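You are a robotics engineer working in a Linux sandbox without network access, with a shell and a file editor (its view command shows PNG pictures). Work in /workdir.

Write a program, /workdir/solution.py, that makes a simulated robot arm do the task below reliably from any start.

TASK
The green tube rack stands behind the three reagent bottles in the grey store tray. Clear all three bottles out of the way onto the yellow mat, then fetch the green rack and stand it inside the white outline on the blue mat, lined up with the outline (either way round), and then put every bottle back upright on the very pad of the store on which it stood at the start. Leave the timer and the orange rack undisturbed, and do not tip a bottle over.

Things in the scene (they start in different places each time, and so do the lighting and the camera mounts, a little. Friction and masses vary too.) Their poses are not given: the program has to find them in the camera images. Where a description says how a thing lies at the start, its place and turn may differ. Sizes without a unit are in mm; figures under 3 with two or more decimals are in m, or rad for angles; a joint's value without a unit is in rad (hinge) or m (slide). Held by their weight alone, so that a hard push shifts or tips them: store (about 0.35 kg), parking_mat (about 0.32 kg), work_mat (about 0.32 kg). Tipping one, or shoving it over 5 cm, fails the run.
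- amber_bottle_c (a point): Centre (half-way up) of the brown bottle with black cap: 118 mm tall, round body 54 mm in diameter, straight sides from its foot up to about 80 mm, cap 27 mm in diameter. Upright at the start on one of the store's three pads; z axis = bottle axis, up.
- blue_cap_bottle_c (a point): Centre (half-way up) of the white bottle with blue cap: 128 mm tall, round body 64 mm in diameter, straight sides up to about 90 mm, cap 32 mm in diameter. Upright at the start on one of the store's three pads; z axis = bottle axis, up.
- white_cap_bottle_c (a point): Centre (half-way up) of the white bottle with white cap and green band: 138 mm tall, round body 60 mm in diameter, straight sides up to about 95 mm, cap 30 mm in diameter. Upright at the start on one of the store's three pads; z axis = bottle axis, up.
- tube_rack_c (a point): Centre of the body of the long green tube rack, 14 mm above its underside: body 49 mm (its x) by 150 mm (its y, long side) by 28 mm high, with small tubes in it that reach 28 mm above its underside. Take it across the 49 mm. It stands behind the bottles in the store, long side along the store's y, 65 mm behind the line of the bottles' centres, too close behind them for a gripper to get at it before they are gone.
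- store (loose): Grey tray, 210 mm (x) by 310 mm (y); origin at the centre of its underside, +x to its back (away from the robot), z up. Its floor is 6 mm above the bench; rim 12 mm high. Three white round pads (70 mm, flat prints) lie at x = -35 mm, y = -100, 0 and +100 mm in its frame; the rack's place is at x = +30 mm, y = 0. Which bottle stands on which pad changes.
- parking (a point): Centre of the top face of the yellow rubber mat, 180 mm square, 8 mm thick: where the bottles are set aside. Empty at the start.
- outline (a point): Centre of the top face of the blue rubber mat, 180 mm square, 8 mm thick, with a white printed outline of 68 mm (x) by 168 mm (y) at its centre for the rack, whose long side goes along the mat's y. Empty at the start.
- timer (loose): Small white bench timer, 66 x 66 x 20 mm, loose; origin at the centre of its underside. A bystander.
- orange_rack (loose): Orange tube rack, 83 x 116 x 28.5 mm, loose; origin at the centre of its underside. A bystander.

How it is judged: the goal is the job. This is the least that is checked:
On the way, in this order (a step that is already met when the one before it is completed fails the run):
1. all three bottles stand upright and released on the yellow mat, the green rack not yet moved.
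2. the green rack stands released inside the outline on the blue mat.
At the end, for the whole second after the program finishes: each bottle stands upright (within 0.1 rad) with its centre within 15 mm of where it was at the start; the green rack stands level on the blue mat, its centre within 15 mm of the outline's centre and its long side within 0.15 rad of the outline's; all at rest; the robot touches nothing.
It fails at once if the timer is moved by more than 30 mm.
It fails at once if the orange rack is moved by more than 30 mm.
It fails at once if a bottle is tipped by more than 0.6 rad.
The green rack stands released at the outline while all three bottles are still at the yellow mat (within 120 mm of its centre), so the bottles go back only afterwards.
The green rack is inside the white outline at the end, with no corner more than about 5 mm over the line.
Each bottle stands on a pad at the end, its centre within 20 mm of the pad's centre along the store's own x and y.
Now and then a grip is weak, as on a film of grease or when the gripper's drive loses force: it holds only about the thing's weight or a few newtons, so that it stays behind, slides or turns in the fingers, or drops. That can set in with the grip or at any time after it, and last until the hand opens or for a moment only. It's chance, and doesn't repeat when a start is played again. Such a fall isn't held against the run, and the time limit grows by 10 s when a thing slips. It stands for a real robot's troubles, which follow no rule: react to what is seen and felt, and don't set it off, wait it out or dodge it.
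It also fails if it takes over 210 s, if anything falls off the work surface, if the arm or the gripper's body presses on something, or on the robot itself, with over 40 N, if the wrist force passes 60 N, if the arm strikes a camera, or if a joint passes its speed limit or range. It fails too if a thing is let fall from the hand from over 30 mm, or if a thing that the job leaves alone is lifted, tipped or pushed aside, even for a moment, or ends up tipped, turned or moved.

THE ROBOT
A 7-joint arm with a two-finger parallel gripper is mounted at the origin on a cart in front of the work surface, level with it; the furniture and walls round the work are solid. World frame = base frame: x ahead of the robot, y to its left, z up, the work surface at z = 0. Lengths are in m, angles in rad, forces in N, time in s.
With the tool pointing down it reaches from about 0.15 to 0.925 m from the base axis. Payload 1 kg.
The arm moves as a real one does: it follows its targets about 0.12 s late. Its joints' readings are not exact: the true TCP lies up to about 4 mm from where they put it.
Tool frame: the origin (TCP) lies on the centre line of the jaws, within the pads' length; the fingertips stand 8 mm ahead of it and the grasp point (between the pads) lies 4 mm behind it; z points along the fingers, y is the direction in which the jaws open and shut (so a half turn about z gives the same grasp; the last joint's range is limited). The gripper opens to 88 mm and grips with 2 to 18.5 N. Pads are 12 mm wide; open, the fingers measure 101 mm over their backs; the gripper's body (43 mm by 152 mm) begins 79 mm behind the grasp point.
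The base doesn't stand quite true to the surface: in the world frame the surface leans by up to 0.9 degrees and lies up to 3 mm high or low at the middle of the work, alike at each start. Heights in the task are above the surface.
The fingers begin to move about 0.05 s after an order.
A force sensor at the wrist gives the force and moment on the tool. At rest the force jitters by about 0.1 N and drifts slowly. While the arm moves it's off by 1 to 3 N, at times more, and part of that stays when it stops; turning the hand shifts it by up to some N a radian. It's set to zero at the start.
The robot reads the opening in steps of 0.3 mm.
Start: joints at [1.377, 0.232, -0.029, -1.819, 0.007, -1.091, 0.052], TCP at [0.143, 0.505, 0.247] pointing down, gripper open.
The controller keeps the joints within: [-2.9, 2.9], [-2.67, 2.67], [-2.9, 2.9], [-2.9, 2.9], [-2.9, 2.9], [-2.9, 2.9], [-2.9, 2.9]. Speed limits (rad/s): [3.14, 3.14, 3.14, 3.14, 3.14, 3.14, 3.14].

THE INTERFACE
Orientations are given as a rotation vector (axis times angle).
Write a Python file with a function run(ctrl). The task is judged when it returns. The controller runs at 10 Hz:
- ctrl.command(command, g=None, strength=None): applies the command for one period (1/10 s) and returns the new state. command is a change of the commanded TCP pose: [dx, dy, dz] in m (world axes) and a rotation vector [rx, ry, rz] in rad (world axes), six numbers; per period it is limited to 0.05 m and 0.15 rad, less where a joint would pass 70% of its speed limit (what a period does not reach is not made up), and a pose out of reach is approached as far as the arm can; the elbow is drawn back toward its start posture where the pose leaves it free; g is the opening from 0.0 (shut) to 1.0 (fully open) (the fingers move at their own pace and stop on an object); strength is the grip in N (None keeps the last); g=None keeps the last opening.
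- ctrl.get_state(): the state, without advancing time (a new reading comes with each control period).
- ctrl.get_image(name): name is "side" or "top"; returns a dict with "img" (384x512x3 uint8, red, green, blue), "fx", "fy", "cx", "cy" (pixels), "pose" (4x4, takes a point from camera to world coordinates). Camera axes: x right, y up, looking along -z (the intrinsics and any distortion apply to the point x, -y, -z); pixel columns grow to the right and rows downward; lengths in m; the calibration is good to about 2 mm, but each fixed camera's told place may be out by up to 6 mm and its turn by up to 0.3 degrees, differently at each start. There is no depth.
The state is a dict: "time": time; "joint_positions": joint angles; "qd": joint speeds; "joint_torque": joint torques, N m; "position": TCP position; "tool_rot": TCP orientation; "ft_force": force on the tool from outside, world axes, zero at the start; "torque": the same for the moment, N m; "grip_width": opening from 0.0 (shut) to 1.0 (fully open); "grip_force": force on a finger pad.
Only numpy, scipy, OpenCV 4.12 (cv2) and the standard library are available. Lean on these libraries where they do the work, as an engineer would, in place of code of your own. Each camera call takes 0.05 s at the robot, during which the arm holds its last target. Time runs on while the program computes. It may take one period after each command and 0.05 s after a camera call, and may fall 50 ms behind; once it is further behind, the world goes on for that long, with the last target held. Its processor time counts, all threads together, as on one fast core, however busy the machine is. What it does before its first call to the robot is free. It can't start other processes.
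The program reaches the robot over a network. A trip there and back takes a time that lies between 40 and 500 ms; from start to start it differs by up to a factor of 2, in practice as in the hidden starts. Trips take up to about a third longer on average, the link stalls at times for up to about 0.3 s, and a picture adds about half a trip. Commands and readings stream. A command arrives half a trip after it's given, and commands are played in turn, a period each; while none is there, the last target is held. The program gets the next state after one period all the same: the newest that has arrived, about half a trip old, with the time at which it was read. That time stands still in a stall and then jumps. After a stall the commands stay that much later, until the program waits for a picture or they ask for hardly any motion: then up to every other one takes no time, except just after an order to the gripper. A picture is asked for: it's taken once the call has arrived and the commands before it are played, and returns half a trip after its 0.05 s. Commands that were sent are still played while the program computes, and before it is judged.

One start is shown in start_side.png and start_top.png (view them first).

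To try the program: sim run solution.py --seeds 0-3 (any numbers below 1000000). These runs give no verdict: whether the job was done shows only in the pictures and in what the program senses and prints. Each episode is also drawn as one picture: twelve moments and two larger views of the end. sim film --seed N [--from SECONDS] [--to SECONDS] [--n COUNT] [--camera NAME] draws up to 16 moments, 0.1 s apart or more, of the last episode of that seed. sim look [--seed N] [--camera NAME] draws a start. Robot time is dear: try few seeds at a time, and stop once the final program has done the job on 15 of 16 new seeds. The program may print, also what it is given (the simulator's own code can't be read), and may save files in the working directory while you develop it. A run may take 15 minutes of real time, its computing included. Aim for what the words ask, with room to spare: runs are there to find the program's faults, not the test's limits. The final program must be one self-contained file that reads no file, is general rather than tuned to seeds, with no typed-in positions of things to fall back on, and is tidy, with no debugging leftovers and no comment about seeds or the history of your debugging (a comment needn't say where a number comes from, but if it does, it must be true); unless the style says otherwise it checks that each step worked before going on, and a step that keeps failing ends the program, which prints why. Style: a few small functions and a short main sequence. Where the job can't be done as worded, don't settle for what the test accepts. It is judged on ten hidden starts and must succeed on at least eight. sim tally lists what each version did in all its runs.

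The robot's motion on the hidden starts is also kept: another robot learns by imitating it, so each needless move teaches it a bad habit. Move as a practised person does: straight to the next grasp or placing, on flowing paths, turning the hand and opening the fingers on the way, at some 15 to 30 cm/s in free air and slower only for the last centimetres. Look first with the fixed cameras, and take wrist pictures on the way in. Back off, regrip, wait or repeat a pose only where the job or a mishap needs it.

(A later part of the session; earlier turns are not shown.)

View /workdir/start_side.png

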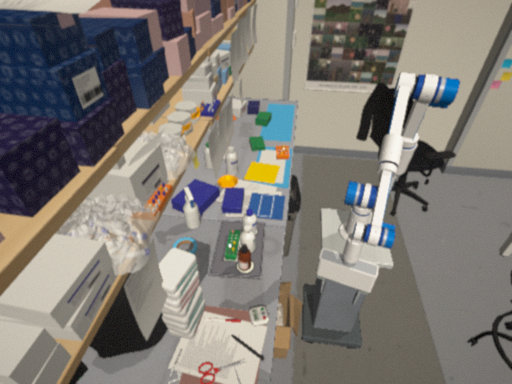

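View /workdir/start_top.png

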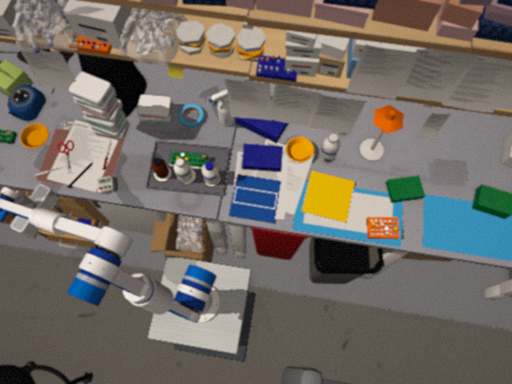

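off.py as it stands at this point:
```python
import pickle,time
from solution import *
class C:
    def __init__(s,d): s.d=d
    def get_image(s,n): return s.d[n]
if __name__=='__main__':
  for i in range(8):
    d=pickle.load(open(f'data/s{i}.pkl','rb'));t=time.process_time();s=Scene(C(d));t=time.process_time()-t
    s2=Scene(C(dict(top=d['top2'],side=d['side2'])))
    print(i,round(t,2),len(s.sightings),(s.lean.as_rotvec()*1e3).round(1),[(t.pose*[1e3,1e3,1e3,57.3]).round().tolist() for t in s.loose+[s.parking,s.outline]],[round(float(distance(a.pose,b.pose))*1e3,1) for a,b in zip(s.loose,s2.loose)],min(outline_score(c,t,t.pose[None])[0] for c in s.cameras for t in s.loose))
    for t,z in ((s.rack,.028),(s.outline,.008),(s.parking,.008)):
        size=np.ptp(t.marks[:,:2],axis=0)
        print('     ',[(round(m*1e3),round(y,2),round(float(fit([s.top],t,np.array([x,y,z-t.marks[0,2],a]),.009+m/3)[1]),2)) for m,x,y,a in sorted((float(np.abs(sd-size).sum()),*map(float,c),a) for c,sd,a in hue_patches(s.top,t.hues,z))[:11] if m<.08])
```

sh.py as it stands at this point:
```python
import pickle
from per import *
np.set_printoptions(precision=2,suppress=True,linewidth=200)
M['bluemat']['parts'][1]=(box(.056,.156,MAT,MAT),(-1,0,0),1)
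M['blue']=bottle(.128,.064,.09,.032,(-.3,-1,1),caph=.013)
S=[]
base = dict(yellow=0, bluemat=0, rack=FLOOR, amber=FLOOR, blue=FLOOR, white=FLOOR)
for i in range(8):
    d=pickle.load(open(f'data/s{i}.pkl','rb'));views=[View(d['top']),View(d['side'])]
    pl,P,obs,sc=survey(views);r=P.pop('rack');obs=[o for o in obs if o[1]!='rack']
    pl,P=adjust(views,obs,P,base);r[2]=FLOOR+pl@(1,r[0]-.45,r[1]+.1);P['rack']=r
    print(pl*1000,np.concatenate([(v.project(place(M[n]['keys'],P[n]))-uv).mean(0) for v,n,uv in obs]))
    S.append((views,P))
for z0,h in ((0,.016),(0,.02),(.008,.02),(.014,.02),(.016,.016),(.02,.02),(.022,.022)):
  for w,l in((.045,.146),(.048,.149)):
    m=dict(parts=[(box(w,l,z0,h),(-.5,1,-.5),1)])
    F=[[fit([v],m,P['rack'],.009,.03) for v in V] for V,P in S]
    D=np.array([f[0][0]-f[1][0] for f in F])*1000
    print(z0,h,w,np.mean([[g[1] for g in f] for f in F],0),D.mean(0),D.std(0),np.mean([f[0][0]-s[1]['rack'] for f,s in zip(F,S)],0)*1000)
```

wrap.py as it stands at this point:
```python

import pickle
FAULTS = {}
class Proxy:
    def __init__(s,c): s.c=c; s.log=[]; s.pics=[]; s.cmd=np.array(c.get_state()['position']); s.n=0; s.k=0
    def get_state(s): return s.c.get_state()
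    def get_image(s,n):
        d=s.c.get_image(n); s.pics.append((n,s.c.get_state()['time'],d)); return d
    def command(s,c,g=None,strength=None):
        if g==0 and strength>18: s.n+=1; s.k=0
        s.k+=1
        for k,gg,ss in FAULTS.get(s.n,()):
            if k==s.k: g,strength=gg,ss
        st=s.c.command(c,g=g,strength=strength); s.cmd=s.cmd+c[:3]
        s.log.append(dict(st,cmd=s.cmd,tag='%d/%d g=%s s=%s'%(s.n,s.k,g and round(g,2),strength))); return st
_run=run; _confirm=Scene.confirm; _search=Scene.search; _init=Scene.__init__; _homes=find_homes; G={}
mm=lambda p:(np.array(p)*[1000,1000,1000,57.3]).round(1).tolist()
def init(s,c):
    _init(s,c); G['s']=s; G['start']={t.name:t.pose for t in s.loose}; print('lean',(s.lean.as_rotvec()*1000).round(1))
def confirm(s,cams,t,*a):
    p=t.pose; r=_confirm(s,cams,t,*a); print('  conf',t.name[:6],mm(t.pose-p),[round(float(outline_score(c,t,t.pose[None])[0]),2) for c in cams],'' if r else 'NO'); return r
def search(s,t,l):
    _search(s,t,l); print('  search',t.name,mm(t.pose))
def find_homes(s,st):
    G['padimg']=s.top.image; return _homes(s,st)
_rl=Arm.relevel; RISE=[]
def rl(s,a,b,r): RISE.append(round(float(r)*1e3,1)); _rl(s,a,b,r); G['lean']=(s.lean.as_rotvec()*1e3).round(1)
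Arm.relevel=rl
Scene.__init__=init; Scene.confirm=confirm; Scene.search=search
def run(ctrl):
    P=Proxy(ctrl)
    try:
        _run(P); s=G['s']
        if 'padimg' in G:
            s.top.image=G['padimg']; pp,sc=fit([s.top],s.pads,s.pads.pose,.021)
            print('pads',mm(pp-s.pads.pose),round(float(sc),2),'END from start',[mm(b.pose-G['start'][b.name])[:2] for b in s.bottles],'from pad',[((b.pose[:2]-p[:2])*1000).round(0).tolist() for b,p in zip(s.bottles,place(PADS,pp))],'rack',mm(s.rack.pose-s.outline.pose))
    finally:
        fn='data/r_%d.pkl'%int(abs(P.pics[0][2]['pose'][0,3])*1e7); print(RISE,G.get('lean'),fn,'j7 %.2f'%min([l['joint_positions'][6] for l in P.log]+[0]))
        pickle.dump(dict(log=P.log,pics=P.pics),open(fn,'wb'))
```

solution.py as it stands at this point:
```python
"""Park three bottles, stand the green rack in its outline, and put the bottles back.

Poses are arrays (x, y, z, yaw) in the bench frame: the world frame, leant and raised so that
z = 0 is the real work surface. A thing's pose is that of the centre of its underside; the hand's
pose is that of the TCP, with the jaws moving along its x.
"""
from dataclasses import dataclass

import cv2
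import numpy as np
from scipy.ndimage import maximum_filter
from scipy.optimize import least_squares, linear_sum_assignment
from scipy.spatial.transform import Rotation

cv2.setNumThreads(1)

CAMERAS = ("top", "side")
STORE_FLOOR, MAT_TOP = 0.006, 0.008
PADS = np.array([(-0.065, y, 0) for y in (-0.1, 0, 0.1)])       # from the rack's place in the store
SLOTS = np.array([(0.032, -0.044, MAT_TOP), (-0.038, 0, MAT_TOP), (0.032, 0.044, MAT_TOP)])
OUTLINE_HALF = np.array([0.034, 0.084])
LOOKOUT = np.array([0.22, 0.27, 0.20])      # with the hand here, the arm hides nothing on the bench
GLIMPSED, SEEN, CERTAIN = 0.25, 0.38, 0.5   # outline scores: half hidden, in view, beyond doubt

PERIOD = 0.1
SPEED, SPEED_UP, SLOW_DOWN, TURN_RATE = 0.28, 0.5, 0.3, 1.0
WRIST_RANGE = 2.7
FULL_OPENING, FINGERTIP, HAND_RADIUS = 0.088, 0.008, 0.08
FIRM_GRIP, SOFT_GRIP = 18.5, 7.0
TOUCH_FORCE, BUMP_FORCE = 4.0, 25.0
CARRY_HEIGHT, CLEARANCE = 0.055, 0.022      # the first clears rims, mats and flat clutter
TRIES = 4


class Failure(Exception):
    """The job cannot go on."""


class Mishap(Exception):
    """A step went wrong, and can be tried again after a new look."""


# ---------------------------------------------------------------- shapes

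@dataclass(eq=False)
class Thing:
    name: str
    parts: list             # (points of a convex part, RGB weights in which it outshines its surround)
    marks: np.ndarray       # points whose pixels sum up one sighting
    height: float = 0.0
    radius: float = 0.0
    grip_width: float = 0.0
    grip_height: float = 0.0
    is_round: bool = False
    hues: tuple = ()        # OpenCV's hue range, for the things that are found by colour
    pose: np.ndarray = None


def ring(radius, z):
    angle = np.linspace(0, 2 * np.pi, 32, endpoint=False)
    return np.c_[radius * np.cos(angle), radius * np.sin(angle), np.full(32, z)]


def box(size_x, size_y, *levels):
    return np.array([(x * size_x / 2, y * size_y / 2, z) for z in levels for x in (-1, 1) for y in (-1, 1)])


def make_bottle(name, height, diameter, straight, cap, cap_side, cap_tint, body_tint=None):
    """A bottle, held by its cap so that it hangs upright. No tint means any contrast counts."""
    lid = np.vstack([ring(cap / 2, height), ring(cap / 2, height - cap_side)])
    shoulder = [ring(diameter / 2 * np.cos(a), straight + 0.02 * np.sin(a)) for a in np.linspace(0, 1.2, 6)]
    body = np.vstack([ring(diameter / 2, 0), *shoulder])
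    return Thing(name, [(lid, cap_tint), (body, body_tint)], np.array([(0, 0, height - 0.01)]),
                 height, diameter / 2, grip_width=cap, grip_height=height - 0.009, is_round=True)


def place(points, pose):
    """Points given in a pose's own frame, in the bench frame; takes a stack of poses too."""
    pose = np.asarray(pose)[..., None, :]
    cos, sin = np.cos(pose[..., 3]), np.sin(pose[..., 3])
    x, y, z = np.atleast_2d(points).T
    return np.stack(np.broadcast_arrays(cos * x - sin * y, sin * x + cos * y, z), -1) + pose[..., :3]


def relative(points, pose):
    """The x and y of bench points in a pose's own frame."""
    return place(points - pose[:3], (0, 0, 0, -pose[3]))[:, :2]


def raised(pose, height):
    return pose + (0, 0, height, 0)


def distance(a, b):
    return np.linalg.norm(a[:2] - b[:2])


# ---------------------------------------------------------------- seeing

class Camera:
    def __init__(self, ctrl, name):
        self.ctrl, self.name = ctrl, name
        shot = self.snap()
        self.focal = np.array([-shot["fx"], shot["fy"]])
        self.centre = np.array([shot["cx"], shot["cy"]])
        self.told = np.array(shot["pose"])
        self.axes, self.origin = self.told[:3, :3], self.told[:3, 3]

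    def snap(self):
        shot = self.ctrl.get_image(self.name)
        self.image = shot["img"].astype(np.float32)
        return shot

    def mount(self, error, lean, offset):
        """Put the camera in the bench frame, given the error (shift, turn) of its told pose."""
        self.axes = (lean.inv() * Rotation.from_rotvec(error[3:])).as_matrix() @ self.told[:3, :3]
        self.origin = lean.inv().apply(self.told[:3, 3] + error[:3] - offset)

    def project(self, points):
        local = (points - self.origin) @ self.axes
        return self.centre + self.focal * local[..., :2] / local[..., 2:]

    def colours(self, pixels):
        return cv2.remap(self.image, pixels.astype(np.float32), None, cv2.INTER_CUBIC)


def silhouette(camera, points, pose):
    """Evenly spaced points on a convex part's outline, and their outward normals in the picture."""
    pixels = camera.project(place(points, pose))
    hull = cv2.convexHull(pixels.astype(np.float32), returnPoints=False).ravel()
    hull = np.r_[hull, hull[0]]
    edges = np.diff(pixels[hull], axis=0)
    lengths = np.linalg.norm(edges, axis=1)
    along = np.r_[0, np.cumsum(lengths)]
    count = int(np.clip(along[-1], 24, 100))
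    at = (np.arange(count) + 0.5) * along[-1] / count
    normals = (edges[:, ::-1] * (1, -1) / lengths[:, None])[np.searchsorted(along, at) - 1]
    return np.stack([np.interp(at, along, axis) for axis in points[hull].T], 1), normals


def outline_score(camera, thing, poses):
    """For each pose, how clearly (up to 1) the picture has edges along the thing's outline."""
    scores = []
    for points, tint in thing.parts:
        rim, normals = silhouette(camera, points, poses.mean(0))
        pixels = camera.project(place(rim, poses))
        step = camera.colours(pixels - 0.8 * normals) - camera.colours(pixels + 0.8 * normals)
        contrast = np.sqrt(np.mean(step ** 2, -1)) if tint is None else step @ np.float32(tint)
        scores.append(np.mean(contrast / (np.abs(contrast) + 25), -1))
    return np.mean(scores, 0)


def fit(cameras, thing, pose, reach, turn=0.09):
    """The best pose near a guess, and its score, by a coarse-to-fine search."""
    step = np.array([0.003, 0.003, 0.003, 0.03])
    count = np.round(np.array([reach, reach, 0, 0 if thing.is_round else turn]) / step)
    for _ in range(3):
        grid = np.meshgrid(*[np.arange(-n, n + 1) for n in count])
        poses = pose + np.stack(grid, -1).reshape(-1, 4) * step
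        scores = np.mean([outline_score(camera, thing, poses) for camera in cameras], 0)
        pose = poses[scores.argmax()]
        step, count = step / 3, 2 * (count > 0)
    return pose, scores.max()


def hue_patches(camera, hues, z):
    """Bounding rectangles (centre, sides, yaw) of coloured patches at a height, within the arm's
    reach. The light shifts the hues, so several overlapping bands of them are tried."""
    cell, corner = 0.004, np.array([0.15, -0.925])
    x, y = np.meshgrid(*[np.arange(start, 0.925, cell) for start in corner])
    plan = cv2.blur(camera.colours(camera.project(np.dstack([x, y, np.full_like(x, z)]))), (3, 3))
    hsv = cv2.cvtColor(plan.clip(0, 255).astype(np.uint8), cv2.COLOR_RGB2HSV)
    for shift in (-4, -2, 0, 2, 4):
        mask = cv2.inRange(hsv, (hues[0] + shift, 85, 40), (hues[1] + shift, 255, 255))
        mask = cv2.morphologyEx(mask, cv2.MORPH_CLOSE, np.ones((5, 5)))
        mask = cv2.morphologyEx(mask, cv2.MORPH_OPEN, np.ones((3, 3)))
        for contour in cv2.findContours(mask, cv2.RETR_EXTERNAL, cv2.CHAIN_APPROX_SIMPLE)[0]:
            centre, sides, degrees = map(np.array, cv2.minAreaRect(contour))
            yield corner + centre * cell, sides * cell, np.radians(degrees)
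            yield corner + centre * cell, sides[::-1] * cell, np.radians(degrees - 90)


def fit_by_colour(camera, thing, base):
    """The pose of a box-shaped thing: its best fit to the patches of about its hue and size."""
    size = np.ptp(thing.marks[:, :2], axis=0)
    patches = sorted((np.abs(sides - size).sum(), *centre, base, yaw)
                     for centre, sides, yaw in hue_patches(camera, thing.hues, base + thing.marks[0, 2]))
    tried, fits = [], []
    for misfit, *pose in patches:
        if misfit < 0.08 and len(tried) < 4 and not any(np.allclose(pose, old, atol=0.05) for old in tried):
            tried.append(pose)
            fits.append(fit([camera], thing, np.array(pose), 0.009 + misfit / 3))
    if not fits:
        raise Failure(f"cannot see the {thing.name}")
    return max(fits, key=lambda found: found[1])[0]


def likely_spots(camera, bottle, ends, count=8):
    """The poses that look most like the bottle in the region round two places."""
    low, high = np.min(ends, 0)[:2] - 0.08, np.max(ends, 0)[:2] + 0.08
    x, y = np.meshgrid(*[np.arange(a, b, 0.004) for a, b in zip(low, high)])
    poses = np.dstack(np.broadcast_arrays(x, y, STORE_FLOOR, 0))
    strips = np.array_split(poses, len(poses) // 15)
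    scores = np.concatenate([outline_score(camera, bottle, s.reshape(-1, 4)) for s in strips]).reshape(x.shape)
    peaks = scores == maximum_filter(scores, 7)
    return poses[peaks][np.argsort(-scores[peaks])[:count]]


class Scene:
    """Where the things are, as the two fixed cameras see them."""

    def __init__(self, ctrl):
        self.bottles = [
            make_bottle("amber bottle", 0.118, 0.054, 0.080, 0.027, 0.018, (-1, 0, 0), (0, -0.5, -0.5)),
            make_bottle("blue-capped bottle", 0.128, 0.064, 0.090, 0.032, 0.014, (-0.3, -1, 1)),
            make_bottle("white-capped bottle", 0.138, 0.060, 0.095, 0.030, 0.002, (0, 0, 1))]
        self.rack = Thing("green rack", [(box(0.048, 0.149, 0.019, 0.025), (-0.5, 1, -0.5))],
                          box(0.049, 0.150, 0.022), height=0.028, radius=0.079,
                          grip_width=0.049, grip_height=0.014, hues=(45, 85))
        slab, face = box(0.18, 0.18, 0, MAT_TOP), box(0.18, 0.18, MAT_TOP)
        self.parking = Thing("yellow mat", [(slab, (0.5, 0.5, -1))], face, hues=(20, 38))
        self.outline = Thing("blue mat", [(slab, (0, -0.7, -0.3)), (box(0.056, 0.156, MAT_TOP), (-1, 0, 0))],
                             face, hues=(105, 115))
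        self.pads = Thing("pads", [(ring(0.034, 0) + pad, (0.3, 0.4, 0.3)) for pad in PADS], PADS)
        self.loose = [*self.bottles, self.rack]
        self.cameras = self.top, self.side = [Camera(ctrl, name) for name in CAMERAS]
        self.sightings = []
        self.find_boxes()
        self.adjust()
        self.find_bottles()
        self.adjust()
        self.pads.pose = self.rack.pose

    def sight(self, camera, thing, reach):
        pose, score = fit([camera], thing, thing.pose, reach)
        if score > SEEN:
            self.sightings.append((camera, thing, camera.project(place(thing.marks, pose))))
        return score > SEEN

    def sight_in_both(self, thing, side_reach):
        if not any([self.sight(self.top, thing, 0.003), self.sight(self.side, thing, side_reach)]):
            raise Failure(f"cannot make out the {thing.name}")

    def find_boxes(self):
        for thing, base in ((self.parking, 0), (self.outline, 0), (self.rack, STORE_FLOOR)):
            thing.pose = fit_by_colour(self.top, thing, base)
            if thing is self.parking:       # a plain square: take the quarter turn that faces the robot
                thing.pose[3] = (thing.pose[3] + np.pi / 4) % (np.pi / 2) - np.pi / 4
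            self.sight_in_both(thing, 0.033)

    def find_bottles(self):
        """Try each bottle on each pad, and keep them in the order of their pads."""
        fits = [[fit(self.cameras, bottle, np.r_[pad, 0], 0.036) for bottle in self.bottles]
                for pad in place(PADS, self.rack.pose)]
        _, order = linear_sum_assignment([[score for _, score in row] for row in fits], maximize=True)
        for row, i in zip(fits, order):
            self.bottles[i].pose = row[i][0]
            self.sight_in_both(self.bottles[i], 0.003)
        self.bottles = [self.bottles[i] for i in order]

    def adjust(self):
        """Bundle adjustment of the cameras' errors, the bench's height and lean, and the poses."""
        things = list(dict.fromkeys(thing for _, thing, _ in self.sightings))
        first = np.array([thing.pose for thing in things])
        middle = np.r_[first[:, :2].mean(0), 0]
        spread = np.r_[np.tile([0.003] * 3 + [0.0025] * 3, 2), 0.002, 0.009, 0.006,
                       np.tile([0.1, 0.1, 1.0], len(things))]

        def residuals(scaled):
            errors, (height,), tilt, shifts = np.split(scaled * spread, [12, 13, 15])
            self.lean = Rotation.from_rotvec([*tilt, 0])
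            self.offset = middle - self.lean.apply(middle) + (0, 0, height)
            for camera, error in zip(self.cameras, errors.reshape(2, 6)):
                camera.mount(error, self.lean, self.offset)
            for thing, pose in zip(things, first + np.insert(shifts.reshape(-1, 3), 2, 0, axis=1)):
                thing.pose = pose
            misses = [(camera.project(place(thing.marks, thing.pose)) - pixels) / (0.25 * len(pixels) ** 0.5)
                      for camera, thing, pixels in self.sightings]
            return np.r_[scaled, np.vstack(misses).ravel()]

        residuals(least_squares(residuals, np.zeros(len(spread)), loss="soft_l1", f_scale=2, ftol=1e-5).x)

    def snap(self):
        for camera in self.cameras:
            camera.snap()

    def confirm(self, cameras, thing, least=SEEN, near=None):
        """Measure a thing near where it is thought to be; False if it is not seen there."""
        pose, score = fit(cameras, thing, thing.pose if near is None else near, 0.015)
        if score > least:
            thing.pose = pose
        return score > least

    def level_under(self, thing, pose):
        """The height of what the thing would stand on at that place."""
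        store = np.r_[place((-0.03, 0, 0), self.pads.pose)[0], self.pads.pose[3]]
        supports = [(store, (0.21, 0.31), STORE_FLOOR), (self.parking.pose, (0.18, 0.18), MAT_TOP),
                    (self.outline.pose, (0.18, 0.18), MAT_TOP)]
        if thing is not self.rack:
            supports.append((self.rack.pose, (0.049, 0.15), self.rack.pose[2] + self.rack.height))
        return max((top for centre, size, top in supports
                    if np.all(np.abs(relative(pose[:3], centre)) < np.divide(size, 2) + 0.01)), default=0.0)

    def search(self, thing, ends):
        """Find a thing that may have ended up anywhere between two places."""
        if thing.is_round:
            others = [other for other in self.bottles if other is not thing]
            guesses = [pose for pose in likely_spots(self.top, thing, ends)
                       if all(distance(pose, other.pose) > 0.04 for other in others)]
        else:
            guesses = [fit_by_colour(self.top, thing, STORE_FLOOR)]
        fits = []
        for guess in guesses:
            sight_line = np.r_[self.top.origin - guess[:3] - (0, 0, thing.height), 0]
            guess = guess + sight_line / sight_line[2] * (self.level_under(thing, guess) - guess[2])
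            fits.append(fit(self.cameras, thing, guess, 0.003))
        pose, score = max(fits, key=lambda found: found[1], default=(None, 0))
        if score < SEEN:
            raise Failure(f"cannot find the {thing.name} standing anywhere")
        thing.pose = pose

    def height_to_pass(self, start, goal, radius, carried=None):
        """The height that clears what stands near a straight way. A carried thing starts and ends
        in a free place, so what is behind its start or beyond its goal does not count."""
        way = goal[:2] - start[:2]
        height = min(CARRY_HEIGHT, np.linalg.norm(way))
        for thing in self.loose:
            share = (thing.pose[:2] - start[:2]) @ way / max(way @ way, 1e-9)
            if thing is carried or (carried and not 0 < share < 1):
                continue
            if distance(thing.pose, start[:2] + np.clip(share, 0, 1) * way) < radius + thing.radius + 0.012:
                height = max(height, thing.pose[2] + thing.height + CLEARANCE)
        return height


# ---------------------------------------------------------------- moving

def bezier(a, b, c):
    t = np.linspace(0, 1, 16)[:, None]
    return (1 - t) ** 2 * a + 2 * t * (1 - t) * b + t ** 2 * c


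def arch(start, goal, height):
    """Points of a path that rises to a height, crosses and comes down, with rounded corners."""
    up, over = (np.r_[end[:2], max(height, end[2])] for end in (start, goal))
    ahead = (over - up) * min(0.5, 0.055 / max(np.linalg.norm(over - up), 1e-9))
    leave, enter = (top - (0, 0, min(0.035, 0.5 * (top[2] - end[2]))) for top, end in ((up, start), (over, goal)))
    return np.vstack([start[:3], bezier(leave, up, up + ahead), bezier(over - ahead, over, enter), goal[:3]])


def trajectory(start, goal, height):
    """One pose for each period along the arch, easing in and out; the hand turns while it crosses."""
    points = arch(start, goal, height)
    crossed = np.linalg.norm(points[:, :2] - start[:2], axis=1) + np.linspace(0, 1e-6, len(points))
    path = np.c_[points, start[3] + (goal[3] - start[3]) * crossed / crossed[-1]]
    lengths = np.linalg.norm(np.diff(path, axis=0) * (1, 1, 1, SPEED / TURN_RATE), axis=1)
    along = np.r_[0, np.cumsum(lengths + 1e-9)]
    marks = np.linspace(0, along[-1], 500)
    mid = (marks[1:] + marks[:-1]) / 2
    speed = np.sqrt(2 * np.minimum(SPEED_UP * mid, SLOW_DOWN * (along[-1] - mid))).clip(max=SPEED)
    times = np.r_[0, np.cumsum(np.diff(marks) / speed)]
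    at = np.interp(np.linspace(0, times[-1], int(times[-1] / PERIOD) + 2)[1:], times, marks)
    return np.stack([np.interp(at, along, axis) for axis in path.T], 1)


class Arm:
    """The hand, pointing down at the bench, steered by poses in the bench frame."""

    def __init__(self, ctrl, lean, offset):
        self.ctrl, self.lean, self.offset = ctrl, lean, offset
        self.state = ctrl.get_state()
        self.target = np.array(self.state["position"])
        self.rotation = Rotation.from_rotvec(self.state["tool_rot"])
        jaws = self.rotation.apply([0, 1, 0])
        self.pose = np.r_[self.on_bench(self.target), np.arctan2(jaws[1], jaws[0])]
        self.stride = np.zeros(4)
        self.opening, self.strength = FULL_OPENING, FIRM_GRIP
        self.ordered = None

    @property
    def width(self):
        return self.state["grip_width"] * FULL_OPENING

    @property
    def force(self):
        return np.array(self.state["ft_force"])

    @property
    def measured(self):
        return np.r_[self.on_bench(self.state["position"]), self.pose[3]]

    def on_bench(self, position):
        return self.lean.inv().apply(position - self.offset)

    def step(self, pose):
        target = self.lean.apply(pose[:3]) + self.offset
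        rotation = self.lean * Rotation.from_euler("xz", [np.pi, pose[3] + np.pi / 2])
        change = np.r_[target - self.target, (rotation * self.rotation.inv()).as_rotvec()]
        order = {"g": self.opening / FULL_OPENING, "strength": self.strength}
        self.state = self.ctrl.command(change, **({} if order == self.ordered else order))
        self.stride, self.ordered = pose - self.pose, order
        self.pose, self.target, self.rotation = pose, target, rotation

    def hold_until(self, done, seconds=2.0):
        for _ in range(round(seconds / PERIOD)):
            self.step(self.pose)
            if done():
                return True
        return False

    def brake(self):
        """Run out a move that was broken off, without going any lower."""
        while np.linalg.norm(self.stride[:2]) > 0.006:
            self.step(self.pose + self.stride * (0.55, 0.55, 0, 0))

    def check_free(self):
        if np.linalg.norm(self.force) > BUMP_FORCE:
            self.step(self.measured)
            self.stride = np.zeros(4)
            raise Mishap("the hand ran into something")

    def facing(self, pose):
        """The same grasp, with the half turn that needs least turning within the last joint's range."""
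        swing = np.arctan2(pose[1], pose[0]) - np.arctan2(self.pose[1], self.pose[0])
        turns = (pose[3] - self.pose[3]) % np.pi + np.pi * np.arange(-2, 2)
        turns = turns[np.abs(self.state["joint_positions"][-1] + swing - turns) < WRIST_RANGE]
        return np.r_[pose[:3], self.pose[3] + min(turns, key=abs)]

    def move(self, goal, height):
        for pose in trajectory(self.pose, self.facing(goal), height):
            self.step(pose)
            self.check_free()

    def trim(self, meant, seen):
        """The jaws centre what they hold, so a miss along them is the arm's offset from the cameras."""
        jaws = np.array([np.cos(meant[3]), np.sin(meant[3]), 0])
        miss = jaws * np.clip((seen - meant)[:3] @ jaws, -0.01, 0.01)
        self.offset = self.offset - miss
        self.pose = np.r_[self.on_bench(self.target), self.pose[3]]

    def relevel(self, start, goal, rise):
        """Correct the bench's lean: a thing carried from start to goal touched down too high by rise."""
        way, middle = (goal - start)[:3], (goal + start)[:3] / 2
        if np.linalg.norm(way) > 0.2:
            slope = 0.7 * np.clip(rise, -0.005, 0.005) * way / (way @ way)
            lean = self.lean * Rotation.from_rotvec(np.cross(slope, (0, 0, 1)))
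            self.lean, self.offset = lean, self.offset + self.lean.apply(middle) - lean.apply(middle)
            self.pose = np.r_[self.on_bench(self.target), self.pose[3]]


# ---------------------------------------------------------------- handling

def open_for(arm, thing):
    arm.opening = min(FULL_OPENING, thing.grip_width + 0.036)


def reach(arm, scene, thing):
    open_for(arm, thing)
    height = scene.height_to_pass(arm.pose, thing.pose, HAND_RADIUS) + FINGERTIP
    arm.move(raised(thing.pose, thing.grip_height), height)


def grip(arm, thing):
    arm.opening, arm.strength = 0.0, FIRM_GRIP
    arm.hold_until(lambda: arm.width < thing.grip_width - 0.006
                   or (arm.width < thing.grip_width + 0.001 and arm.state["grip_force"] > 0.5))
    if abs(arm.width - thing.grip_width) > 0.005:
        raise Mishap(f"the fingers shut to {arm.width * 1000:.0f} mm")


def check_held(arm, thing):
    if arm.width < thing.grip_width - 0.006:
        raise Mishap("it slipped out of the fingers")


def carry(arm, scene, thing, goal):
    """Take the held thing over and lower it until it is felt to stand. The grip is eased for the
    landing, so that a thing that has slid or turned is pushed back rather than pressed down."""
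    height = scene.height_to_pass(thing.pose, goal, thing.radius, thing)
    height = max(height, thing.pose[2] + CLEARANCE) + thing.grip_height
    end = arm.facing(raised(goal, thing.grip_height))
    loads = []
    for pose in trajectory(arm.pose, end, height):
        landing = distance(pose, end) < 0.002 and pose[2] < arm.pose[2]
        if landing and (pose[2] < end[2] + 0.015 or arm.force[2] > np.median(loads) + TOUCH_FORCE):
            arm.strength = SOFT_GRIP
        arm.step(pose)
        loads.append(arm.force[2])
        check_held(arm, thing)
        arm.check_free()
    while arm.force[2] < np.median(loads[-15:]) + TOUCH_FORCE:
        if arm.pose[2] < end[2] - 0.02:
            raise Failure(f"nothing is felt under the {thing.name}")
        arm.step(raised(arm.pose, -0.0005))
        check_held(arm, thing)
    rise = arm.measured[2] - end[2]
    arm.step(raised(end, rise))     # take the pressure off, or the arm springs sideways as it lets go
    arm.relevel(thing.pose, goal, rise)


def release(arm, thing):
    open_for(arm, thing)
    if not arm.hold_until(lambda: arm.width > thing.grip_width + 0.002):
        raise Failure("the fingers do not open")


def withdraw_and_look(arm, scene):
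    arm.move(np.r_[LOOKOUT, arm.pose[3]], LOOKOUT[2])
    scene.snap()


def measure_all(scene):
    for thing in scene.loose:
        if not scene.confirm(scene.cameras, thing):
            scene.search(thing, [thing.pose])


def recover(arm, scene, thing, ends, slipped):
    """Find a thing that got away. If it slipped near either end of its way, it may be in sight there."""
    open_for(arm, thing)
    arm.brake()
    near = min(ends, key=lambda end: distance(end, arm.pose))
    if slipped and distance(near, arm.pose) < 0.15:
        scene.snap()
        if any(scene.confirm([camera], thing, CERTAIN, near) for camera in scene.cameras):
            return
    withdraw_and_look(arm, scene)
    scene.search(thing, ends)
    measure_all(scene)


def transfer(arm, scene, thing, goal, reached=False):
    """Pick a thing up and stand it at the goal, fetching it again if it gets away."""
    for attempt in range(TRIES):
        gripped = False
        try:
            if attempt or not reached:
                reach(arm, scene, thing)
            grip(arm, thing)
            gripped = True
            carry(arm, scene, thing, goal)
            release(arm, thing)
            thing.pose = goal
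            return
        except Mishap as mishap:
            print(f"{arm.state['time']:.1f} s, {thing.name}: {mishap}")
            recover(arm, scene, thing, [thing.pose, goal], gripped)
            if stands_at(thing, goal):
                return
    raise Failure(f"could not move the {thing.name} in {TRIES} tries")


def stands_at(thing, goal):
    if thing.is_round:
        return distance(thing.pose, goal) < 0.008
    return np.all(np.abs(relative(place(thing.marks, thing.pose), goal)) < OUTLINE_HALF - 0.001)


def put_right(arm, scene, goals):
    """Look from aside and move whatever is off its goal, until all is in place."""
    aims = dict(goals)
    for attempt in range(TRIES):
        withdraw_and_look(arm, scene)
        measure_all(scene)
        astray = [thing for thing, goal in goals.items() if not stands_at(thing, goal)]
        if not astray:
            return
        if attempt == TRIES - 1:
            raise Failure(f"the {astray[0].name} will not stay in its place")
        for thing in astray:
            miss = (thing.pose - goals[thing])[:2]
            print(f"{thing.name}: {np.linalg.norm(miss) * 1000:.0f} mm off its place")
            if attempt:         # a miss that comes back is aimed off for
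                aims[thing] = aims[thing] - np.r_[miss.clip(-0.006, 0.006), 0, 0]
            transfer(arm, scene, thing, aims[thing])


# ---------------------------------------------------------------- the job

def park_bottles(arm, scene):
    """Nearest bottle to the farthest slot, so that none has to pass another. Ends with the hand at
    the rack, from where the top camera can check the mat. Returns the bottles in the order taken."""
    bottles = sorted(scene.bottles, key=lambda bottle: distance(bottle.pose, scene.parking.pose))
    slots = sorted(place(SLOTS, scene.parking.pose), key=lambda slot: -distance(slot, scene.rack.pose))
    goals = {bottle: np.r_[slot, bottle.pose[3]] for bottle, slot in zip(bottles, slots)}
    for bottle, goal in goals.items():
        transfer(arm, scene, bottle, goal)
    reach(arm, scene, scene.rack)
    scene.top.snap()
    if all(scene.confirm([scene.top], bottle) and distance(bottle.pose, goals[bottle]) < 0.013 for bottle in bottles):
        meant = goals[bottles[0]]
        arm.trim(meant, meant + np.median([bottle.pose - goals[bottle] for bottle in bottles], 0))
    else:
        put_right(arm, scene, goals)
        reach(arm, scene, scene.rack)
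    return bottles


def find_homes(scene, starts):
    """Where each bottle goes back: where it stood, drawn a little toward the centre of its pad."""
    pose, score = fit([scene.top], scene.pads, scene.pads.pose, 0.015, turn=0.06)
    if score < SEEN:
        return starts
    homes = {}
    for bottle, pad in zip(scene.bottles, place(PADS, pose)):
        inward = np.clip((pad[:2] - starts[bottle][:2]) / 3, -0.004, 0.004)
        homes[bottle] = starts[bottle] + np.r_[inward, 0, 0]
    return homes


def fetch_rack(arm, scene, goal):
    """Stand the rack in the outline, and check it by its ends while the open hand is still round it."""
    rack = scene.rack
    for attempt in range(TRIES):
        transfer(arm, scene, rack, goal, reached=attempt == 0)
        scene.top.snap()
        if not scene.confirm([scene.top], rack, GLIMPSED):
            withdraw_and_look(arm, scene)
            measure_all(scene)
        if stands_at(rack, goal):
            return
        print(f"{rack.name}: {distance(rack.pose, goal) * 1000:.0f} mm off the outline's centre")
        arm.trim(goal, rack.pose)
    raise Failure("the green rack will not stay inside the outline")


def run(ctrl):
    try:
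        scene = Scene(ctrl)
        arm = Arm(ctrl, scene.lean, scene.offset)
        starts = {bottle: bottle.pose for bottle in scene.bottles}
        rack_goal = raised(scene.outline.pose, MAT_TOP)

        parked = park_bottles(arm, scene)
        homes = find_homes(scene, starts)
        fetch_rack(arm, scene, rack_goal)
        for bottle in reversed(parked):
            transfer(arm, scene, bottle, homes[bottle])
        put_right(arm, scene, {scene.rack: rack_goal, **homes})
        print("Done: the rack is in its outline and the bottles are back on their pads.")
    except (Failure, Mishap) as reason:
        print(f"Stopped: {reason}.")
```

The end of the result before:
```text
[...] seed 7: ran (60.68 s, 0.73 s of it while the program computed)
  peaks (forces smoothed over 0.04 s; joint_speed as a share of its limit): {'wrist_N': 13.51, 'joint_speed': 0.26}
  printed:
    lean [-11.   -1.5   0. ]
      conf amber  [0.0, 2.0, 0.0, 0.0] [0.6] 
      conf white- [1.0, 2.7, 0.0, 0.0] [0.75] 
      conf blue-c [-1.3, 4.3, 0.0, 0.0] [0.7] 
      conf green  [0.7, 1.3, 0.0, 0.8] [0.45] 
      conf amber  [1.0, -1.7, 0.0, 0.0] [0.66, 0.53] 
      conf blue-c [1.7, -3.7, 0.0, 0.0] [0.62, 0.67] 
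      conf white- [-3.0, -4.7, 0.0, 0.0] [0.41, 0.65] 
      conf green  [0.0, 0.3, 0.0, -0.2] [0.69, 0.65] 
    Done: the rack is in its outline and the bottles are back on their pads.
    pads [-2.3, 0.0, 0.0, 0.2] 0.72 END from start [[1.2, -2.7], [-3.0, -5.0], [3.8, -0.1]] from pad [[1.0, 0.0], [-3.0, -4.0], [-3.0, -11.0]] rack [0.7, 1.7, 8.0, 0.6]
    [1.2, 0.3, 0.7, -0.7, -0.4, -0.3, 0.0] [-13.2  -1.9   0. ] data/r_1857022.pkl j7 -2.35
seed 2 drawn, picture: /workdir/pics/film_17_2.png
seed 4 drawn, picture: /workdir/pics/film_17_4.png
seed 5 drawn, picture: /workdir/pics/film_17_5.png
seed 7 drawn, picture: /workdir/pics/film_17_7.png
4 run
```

```bash
cd /workdir; cat > ends.py <<'E'
import cv2,sys,numpy as np
T=[]
for f in sys.argv[1:]:
    im=cv2.resize(cv2.imread(f)[835:985,130:500],None,fx=2.6,fy=2.6,interpolation=cv2.INTER_CUBIC);cv2.putText(im,f[5:-4],(5,20),0,.7,(0,0,255),2);T.append(im)
if len(T)%2:T.append(T[0]*0)
cv2.imwrite('t.png',np.vstack([np.hstack(T[i:i+2]) for i in range(0,len(T),2)]))
E
python3 ends.py pics/film_17_*.png
```

View /workdir/t.png

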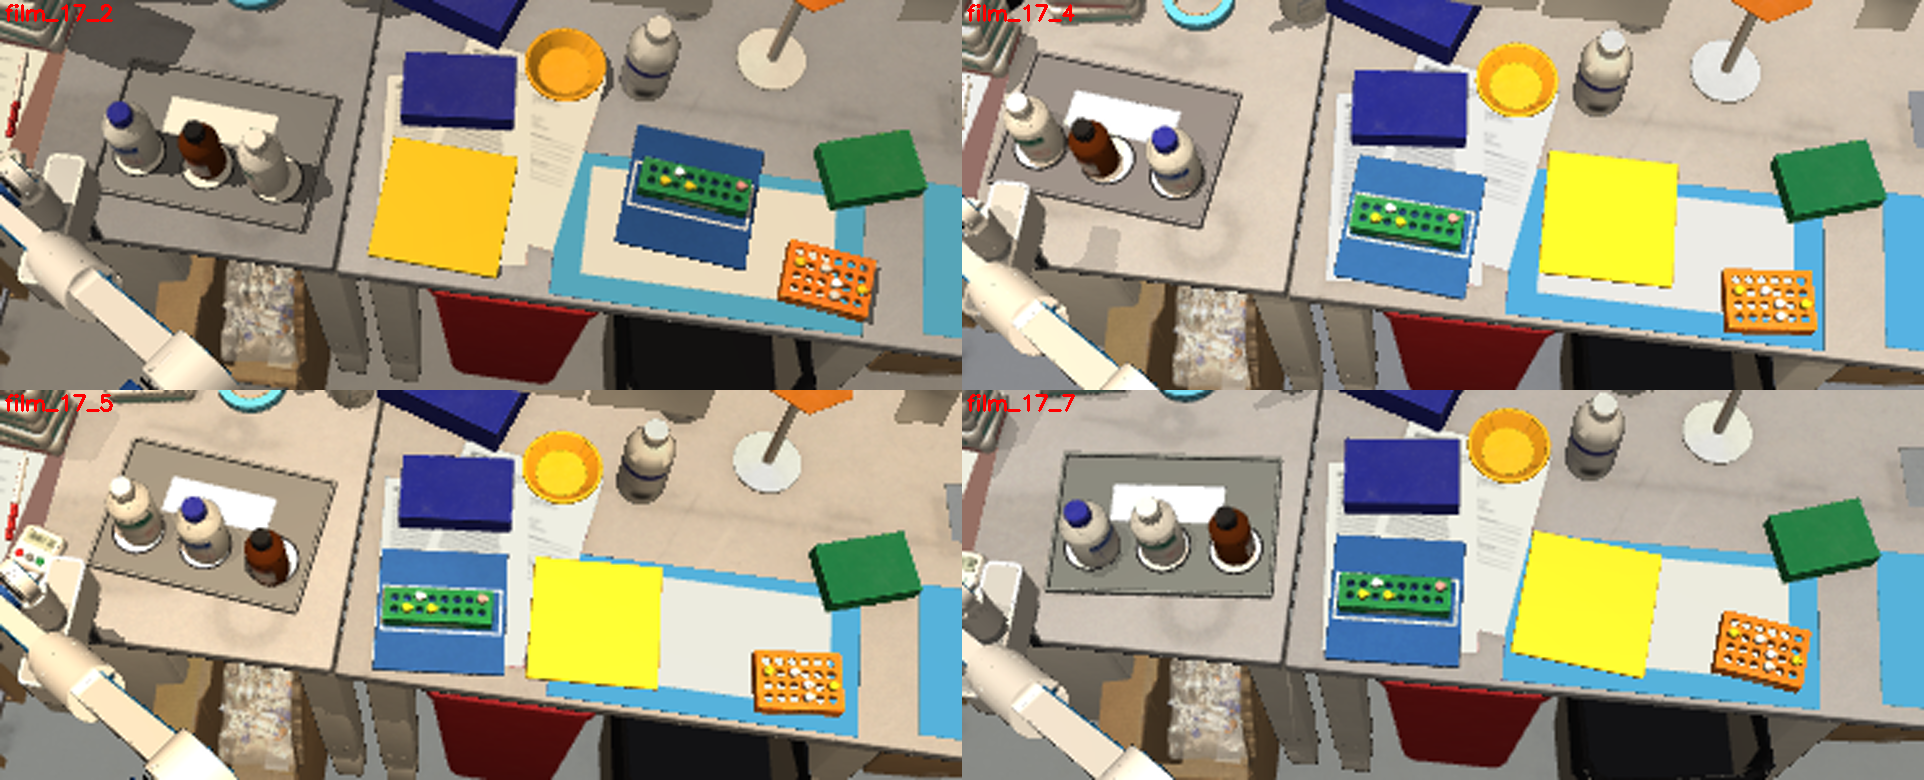

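```bash
cd /workdir; cat > sh.py <<'E'
import glob
from off import *
np.set_printoptions(precision=2,suppress=True,linewidth=200)
S=[]
for f in sorted(glob.glob('data/r_*.pkl')):
    p=pickle.load(open(f,'rb'))['pics'];c=C(dict(top=p[0][2],side=p[1][2]));s=Scene(c)
    c.d['top']=p[2][2];s.top.snap();pp,sc=fit([s.top],s.pads,s.pads.pose,.015);c.d['top']=p[0][2];s.top.snap();S.append((s,pp))
    print(f,sc,(relative(np.array([b.pose[:3] for b in s.bottles]),pp)-PADS[:,:2]).ravel()*1e3)
for lv in ((.019,.025),(0,.028),(.01,.028),(.02,.028),(.024,.028),(.028,)):
  for w,l in((.046,.147),(.049,.15)):
    t=Thing('r',[(box(w,l,*lv),(-.5,1,-.5))],None)
    F=[[fit([v],t,pp,.009) for v in s.cameras] for s,pp in S]
    D=np.array([[(g[0]-q[1])[[0,1,3]] for g in f] for f,q in zip(F,S)]).reshape(-1,6)*1e3
    print(lv,w,np.mean([[g[1] for g in f] for f in F],0),D.mean(0),D.std(0))
E
python3 sh.py
```

```text
data/r_1848317.pkl 0.49462387 [-2.93  3.12 -2.09 13.1   6.77  0.64]
data/r_1857022.pkl 0.7183803 [ -0.3    3.15   0.09   1.    -7.05 -10.08]
data/r_1857147.pkl 0.687118 [  1.04  -1.83  -5.75 -10.41  -9.86  -6.51]
data/r_1868596.pkl 0.7105532 [ -6.2    5.66   1.84  -1.19 -14.57  -6.01]
data/r_1870485.pkl 0.61377174 [  0.46   0.46  -3.44 -11.41   0.85   2.86]
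data/r_2010047.pkl 0.7344335 [-4.55 14.25 -0.2  -1.22  0.29 -0.62]
data/r_2106489.pkl 0.7208583 [-19.11   7.02   0.45   3.42   1.73   1.13]
(0.019, 0.025) 0.046 [0.59 0.63] [ 3.38  0.52 -0.95  2.95  0.19 -2.86] [ 0.49  1.04 16.59  1.23  2.06 28.08]
(0.019, 0.025) 0.049 [0.58 0.61] [ 2.71  0.81 -4.29  2.71 -0.95 -4.76] [ 0.58  1.07 12.81  1.12  1.47 27.77]
(0, 0.028) 0.046 [0.5  0.57] [ 4.86  2.   -2.86  3.52 -3.81 -5.71] [ 1.04  0.82 14.19  1.05  3.11  9.87]
(0, 0.028) 0.049 [0.42 0.51] [ 3.43  1.62  0.48  2.67 -3.67  6.19] [ 1.79  1.2  29.35  0.62  2.75  3.75]
(0.01, 0.028) 0.046 [0.56 0.6 ] [ 3.52  1.24 -4.29  2.95 -1.62 -9.52] [ 0.75  0.77 14.11  1.25  2.47 24.59]
(0.01, 0.028) 0.049 [0.51 0.56] [ 2.95  0.95 -3.33  2.29 -0.76 -0.95] [ 0.97  1.09 14.03  0.93  3.04  8.11]
(0.02, 0.028) 0.046 [0.59 0.63] [ 2.43  0.14  1.9   2.33  1.1  -5.24] [ 0.71  0.81 17.44  1.2   1.76 29.21]
(0.02, 0.028) 0.049 [0.57 0.6 ] [ 1.57  0.1  -3.81  2.19  0.52 -6.19] [ 0.61  1.11 13.5   1.07  1.18 24.91]
(0.024, 0.028) 0.046 [0.59 0.63] [ 1.76 -0.48 -0.48  1.95  3.29 -3.33] [ 0.46  0.85 15.06  1.28  1.97 30.91]
(0.024, 0.028) 0.049 [0.58 0.61] [ 1.29 -0.29 -2.86  1.81  2.62 -6.19] [ 0.63  0.9  11.33  1.17  1.66 28.03]
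(0.028,) 0.046 [0.58 0.62] [ 1.   -1.    0.95  1.48  5.24 -2.38] [ 0.36  0.99 13.18  1.22  1.69 27.  ]
(0.028,) 0.049 [0.59 0.62] [ 0.76 -0.76 -2.86  1.43  4.29 -4.29] [ 0.64  0.99  7.85  1.2   1.91 30.33]
```

```bash
cd /workdir; python3 - <<'E'
s=open('solution.py').read()
def rep(a,b):
    global s
    assert s.count(a)==1,a
    s=s.replace(a,b)
def between(a,b,new):
    global s
    i=s.index(a);j=s.index(b,i);s=s[:i]+new+s[j:]
rep("0.019, 0.025)","0.022, 0.028)"); rep("box(0.049, 0.150, 0.022)","box(0.049, 0.150, 0.025)")
between('        self.pads = Thing(','        self.loose','')
rep("        self.pads.pose = self.rack.pose\n","")
rep('''        self.find_bottles()
        self.adjust()
''','''        self.find_bottles()
        self.adjust()
        self.store = self.store_round_rack()

    def store_round_rack(self):
        return np.r_[place(-RACK_PLACE, self.rack.pose)[0], self.rack.pose[3]]
''')
rep("place(PADS, self.rack.pose)]","place(PADS, self.store_round_rack())]")
between("PADS = ","OUTLINE_HALF",'''RACK_PLACE = np.array([0.03, 0, STORE_FLOOR])                           # in the store's frame
PADS = np.array([(-0.035, y, STORE_FLOOR) for y in (-0.1, 0, 0.1)])     # in the store's frame
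SLOTS = np.array([(0.032, -0.044, MAT_TOP), (-0.038, 0, MAT_TOP),
                  (0.032, 0.044, MAT_TOP)])                             # in the yellow mat's frame
ON_PAD, ON_SLOT = 0.007, 0.013              # how far a bottle may stand from its goal
''')
rep('''        store = np.r_[place((-0.03, 0, 0), self.pads.pose)[0], self.pads.pose[3]]
        supports = [(store,''','''        supports = [(self.store,''')
rep('''        self.pose = np.r_[self.on_bench(self.target), np.arctan2(jaws[1], jaws[0])]
''','''        self.pose = np.r_[lean.inv().apply(self.target - offset), np.arctan2(jaws[1], jaws[0])]
        self.miss_at = lambda pose: np.zeros(3)
''')
rep("return self.lean.inv().apply(position - self.offset)","return self.lean.inv().apply(position - self.offset) + self.miss_at(self.pose)")
rep("self.lean.apply(pose[:3]) + self.offset","self.lean.apply(pose[:3] - self.miss_at(pose)) + self.offset")
between("    def trim(","    def relevel",'''    def trim(self, start, goal, miss):
        """Allow for the miss seen after carrying from start to goal. It builds up on the way, but
        the jaws centre what they hold, so along them some of it was there at the start."""
        way = (goal - start)[:2]
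        jaws = np.array([np.cos(self.pose[3]), np.sin(self.pose[3]), 0])
        first = jaws * (miss @ jaws) / 2
        self.miss_at = lambda pose: first + (miss - first) * np.clip((pose - start)[:2] @ way / (way @ way), 0, 1)
        self.pose = np.r_[self.on_bench(self.target), self.pose[3]]

''')
between("def stands_at","def put_right",'''def stands_at(thing, goal, tolerance=ON_PAD, margin=0.0):
    """A bottle is within the tolerance of its goal; the rack's corners are a margin inside the outline."""
    if thing.is_round:
        return distance(thing.pose, goal) < tolerance
    return np.all(np.abs(relative(place(thing.marks, thing.pose), goal)) < OUTLINE_HALF - margin)


''')
rep("def put_right(arm, scene, goals):","def put_right(arm, scene, goals, tolerance):")
rep("if not stands_at(thing, goal)]","if not stands_at(thing, goal, tolerance)]")
between("    if all(scene.confirm([scene.top], bottle)","def run(",'''    if all(scene.confirm([scene.top], bottle) and stands_at(bottle, goals[bottle], ON_SLOT) for bottle in bottles):
        miss = np.median([bottle.pose - goals[bottle] for bottle in bottles], 0)
        arm.trim(scene.store, scene.parking.pose, miss[:3])
    else:
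        put_right(arm, scene, goals, ON_SLOT)
        reach(arm, scene, scene.rack)
    return bottles


def find_homes(scene):
    """Where each bottle goes back: where it stands now, drawn a little toward the centre of its pad."""
    homes = {}
    for bottle, pad in zip(scene.bottles, place(PADS, scene.store)):
        share = 0.006 / max(distance(pad, bottle.pose), 0.018)
        homes[bottle] = bottle.pose + share * np.r_[pad[:2] - bottle.pose[:2], 0, 0]
    return homes


def fetch_rack(arm, scene, goal):
    """Stand the rack in the outline, and check it by its ends while the open hand is still round it."""
    rack, aim = scene.rack, goal
    for attempt in range(TRIES):
        transfer(arm, scene, rack, aim, reached=attempt == 0)
        scene.top.snap()
        if not scene.confirm([scene.top], rack, GLIMPSED):
            withdraw_and_look(arm, scene)
            measure_all(scene)
        if stands_at(rack, goal, margin=0.001):
            return
        print(f"{rack.name}: {distance(rack.pose, goal) * 1000:.0f} mm off the outline's centre")
        across = np.clip(relative(rack.pose[:3], goal)[0, 0], -0.006, 0.006)
        aim = np.r_[place((-across, 0, 0), aim)[0], aim[3]]
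    raise Failure("the green rack will not stay inside the outline")


''')
rep("        starts = {bottle: bottle.pose for bottle in scene.bottles}\n","        homes = find_homes(scene)\n")
rep("        homes = find_homes(scene, starts)\n","")
rep("**homes})","**homes}, ON_PAD)")
open('solution.py','w').write(s)
w=open('wrap.py').read()
i=w.index("def find_homes");j=w.index("_rl=");w=w[:i]+w[j:]
i=w.index("        if 'padimg'");j=w.index("    finally")
w=w[:i]+"""        print('END from start',[round(float(distance(b.pose,G['start'][b.name]))*1e3,1) for b in s.bottles],'from pad',((relative(np.array([b.pose[:3] for b in s.bottles]),s.store)-PADS[:,:2])*1e3).round().ravel(),'rack',mm(s.rack.pose-s.outline.pose))
"""+w[j:]
w=w.replace("print('  conf',t.name[:6],mm(t.pose-p),[round(float(outline_score(c,t,t.pose[None])[0]),2) for c in cams],'' if r else 'NO')","print(t.name[:1],mm(t.pose-p)[:2],*[round(float(outline_score(c,t,t.pose[None])[0]),2) for c in cams],'' if r else 'NO',end='| ' if t.is_round else '\\n')")
open('wrap.py','w').write(w)
E
# fault-injection builds: the wrapper loosens the fingers for a moment
mk(){ cat solution.py wrap.py > $1; echo "FAULTS = {n:[(k,g,18.5),(k+d,0.0,17.0)] for n,(k,g,d) in $2.items()}" >> $1; }
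mk f1.py "{1:(7,.42,4),3:(17,.42,2),6:(28,.65,2),8:(19,.42,2),10:(12,.42,2)}"
sim run f1.py --seeds 8,9
```

```text
seed 8: ran (30.78 s, 0.87 s of it while the program computed)
  peaks (forces smoothed over 0.04 s; joint_speed as a share of its limit): {'wrist_N': 10.68, 'joint_speed': 0.26}
  printed:
    lean [-14.8  -0.9   0. ]
    5.2 s, amber bottle: it slipped out of the fingers
    a [0.0, 0.0] 0.02 NO| a [0.0, 0.0] 0.59 NO|   search amber bottle [450.3, 123.6, 6.0, 0.0]
    a [0.0, 0.0] 0.59 0.61 | b [-0.3, 1.0] 0.57 0.62 | w [0.0, 0.0] 0.67 0.64 | g [0.0, -0.3] 0.59 0.63 
    19.4 s, white-capped bottle: it slipped out of the fingers
    w [0.0, 0.0] 0.19 NO| w [0.0, 0.0] 0.38 NO|   search white-capped bottle [467.9, -102.5, 8.0, 0.0]
    a [-3.0, 2.3] 0.66 0.4 | b [-1.0, 2.0] 0.56 0.65 | w [0.0, 1.0] 0.41 0.36 | g [0.0, -0.3] 0.69 0.64 
    26.3 s, white-capped bottle: the fingers shut to 15 mm
    Stopped: cannot find the white-capped bottle standing anywhere.
    END from start [316.8, 327.1, 3.3] from pad [ -57. -313.  -20. -326.    1.    3.] rack [81.5, 620.7, 6.0, 7.2]
    [-0.3] [-14.2  -0.9   0. ] data/r_2117125.pkl j7 -1.98
seed 9: ran (47.72 s, 0.99 s of it while the program computed)
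  peaks (forces smoothed over 0.04 s; joint_speed as a share of its limit): {'wrist_N': 12.65, 'joint_speed': 0.3}
  printed:
    lean [-6.5 -1.8  0. ]
    5.1 s, white-capped bottle: it slipped out of the fingers
    w [-2.0, 0.0] 0.62 | 16.8 s, blue-capped bottle: it slipped out of the fingers
      search blue-capped bottle [469.8, -491.2, 8.0, 0.0]
    a [0.3, 0.3] 0.64 0.67 | b [0.3, 0.3] 0.39 0.4 | w [0.7, 2.3] 0.64 0.72 | g [-0.3, -0.3] 0.68 0.65 
    24.8 s, blue-capped bottle: the fingers shut to 6 mm
      search blue-capped bottle [470.5, -491.8, 8.0, 0.0]
    a [-0.3, 0.0] 0.64 0.66 | b [0.0, 0.0] 0.39 0.39 | w [0.0, 0.3] 0.64 0.72 | g [0.0, 0.0] 0.68 0.65 
    33.4 s, blue-capped bottle: the fingers shut to 17 mm
      search blue-capped bottle [470.1, -491.5, 8.0, 0.0]
    a [-0.3, 0.0] 0.65 0.66 | b [0.0, 0.0] 0.38 0.4 | w [0.0, -0.3] 0.64 0.72 | g [0.0, 0.0] 0.68 0.65 
    42.0 s, blue-capped bottle: the fingers shut to 17 mm
      search blue-capped bottle [470.5, -491.8, 8.0, 0.0]
    a [0.0, 0.3] 0.64 0.67 | b [0.0, 0.0] 0.39 0.38 | w [-0.3, 0.3] 0.64 0.72 | g [0.0, 0.0] 0.69 0.65 
    Stopped: could not move the blue-capped bottle in 4 tries.
    END from start [550.2, 684.1, 0.7] from pad [  55. -538.   -4. -678.  -15.    2.] rack [117.0, 394.2, 6.0, -8.1]
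    [4.7] [-12.4  -2.4  -0. ] data/r_2130259.pkl j7 -2.44
seed 8 drawn, picture: /workdir/pics/film_19_8.png
seed 9 drawn, picture: /workdir/pics/film_19_9.png
2 run
```

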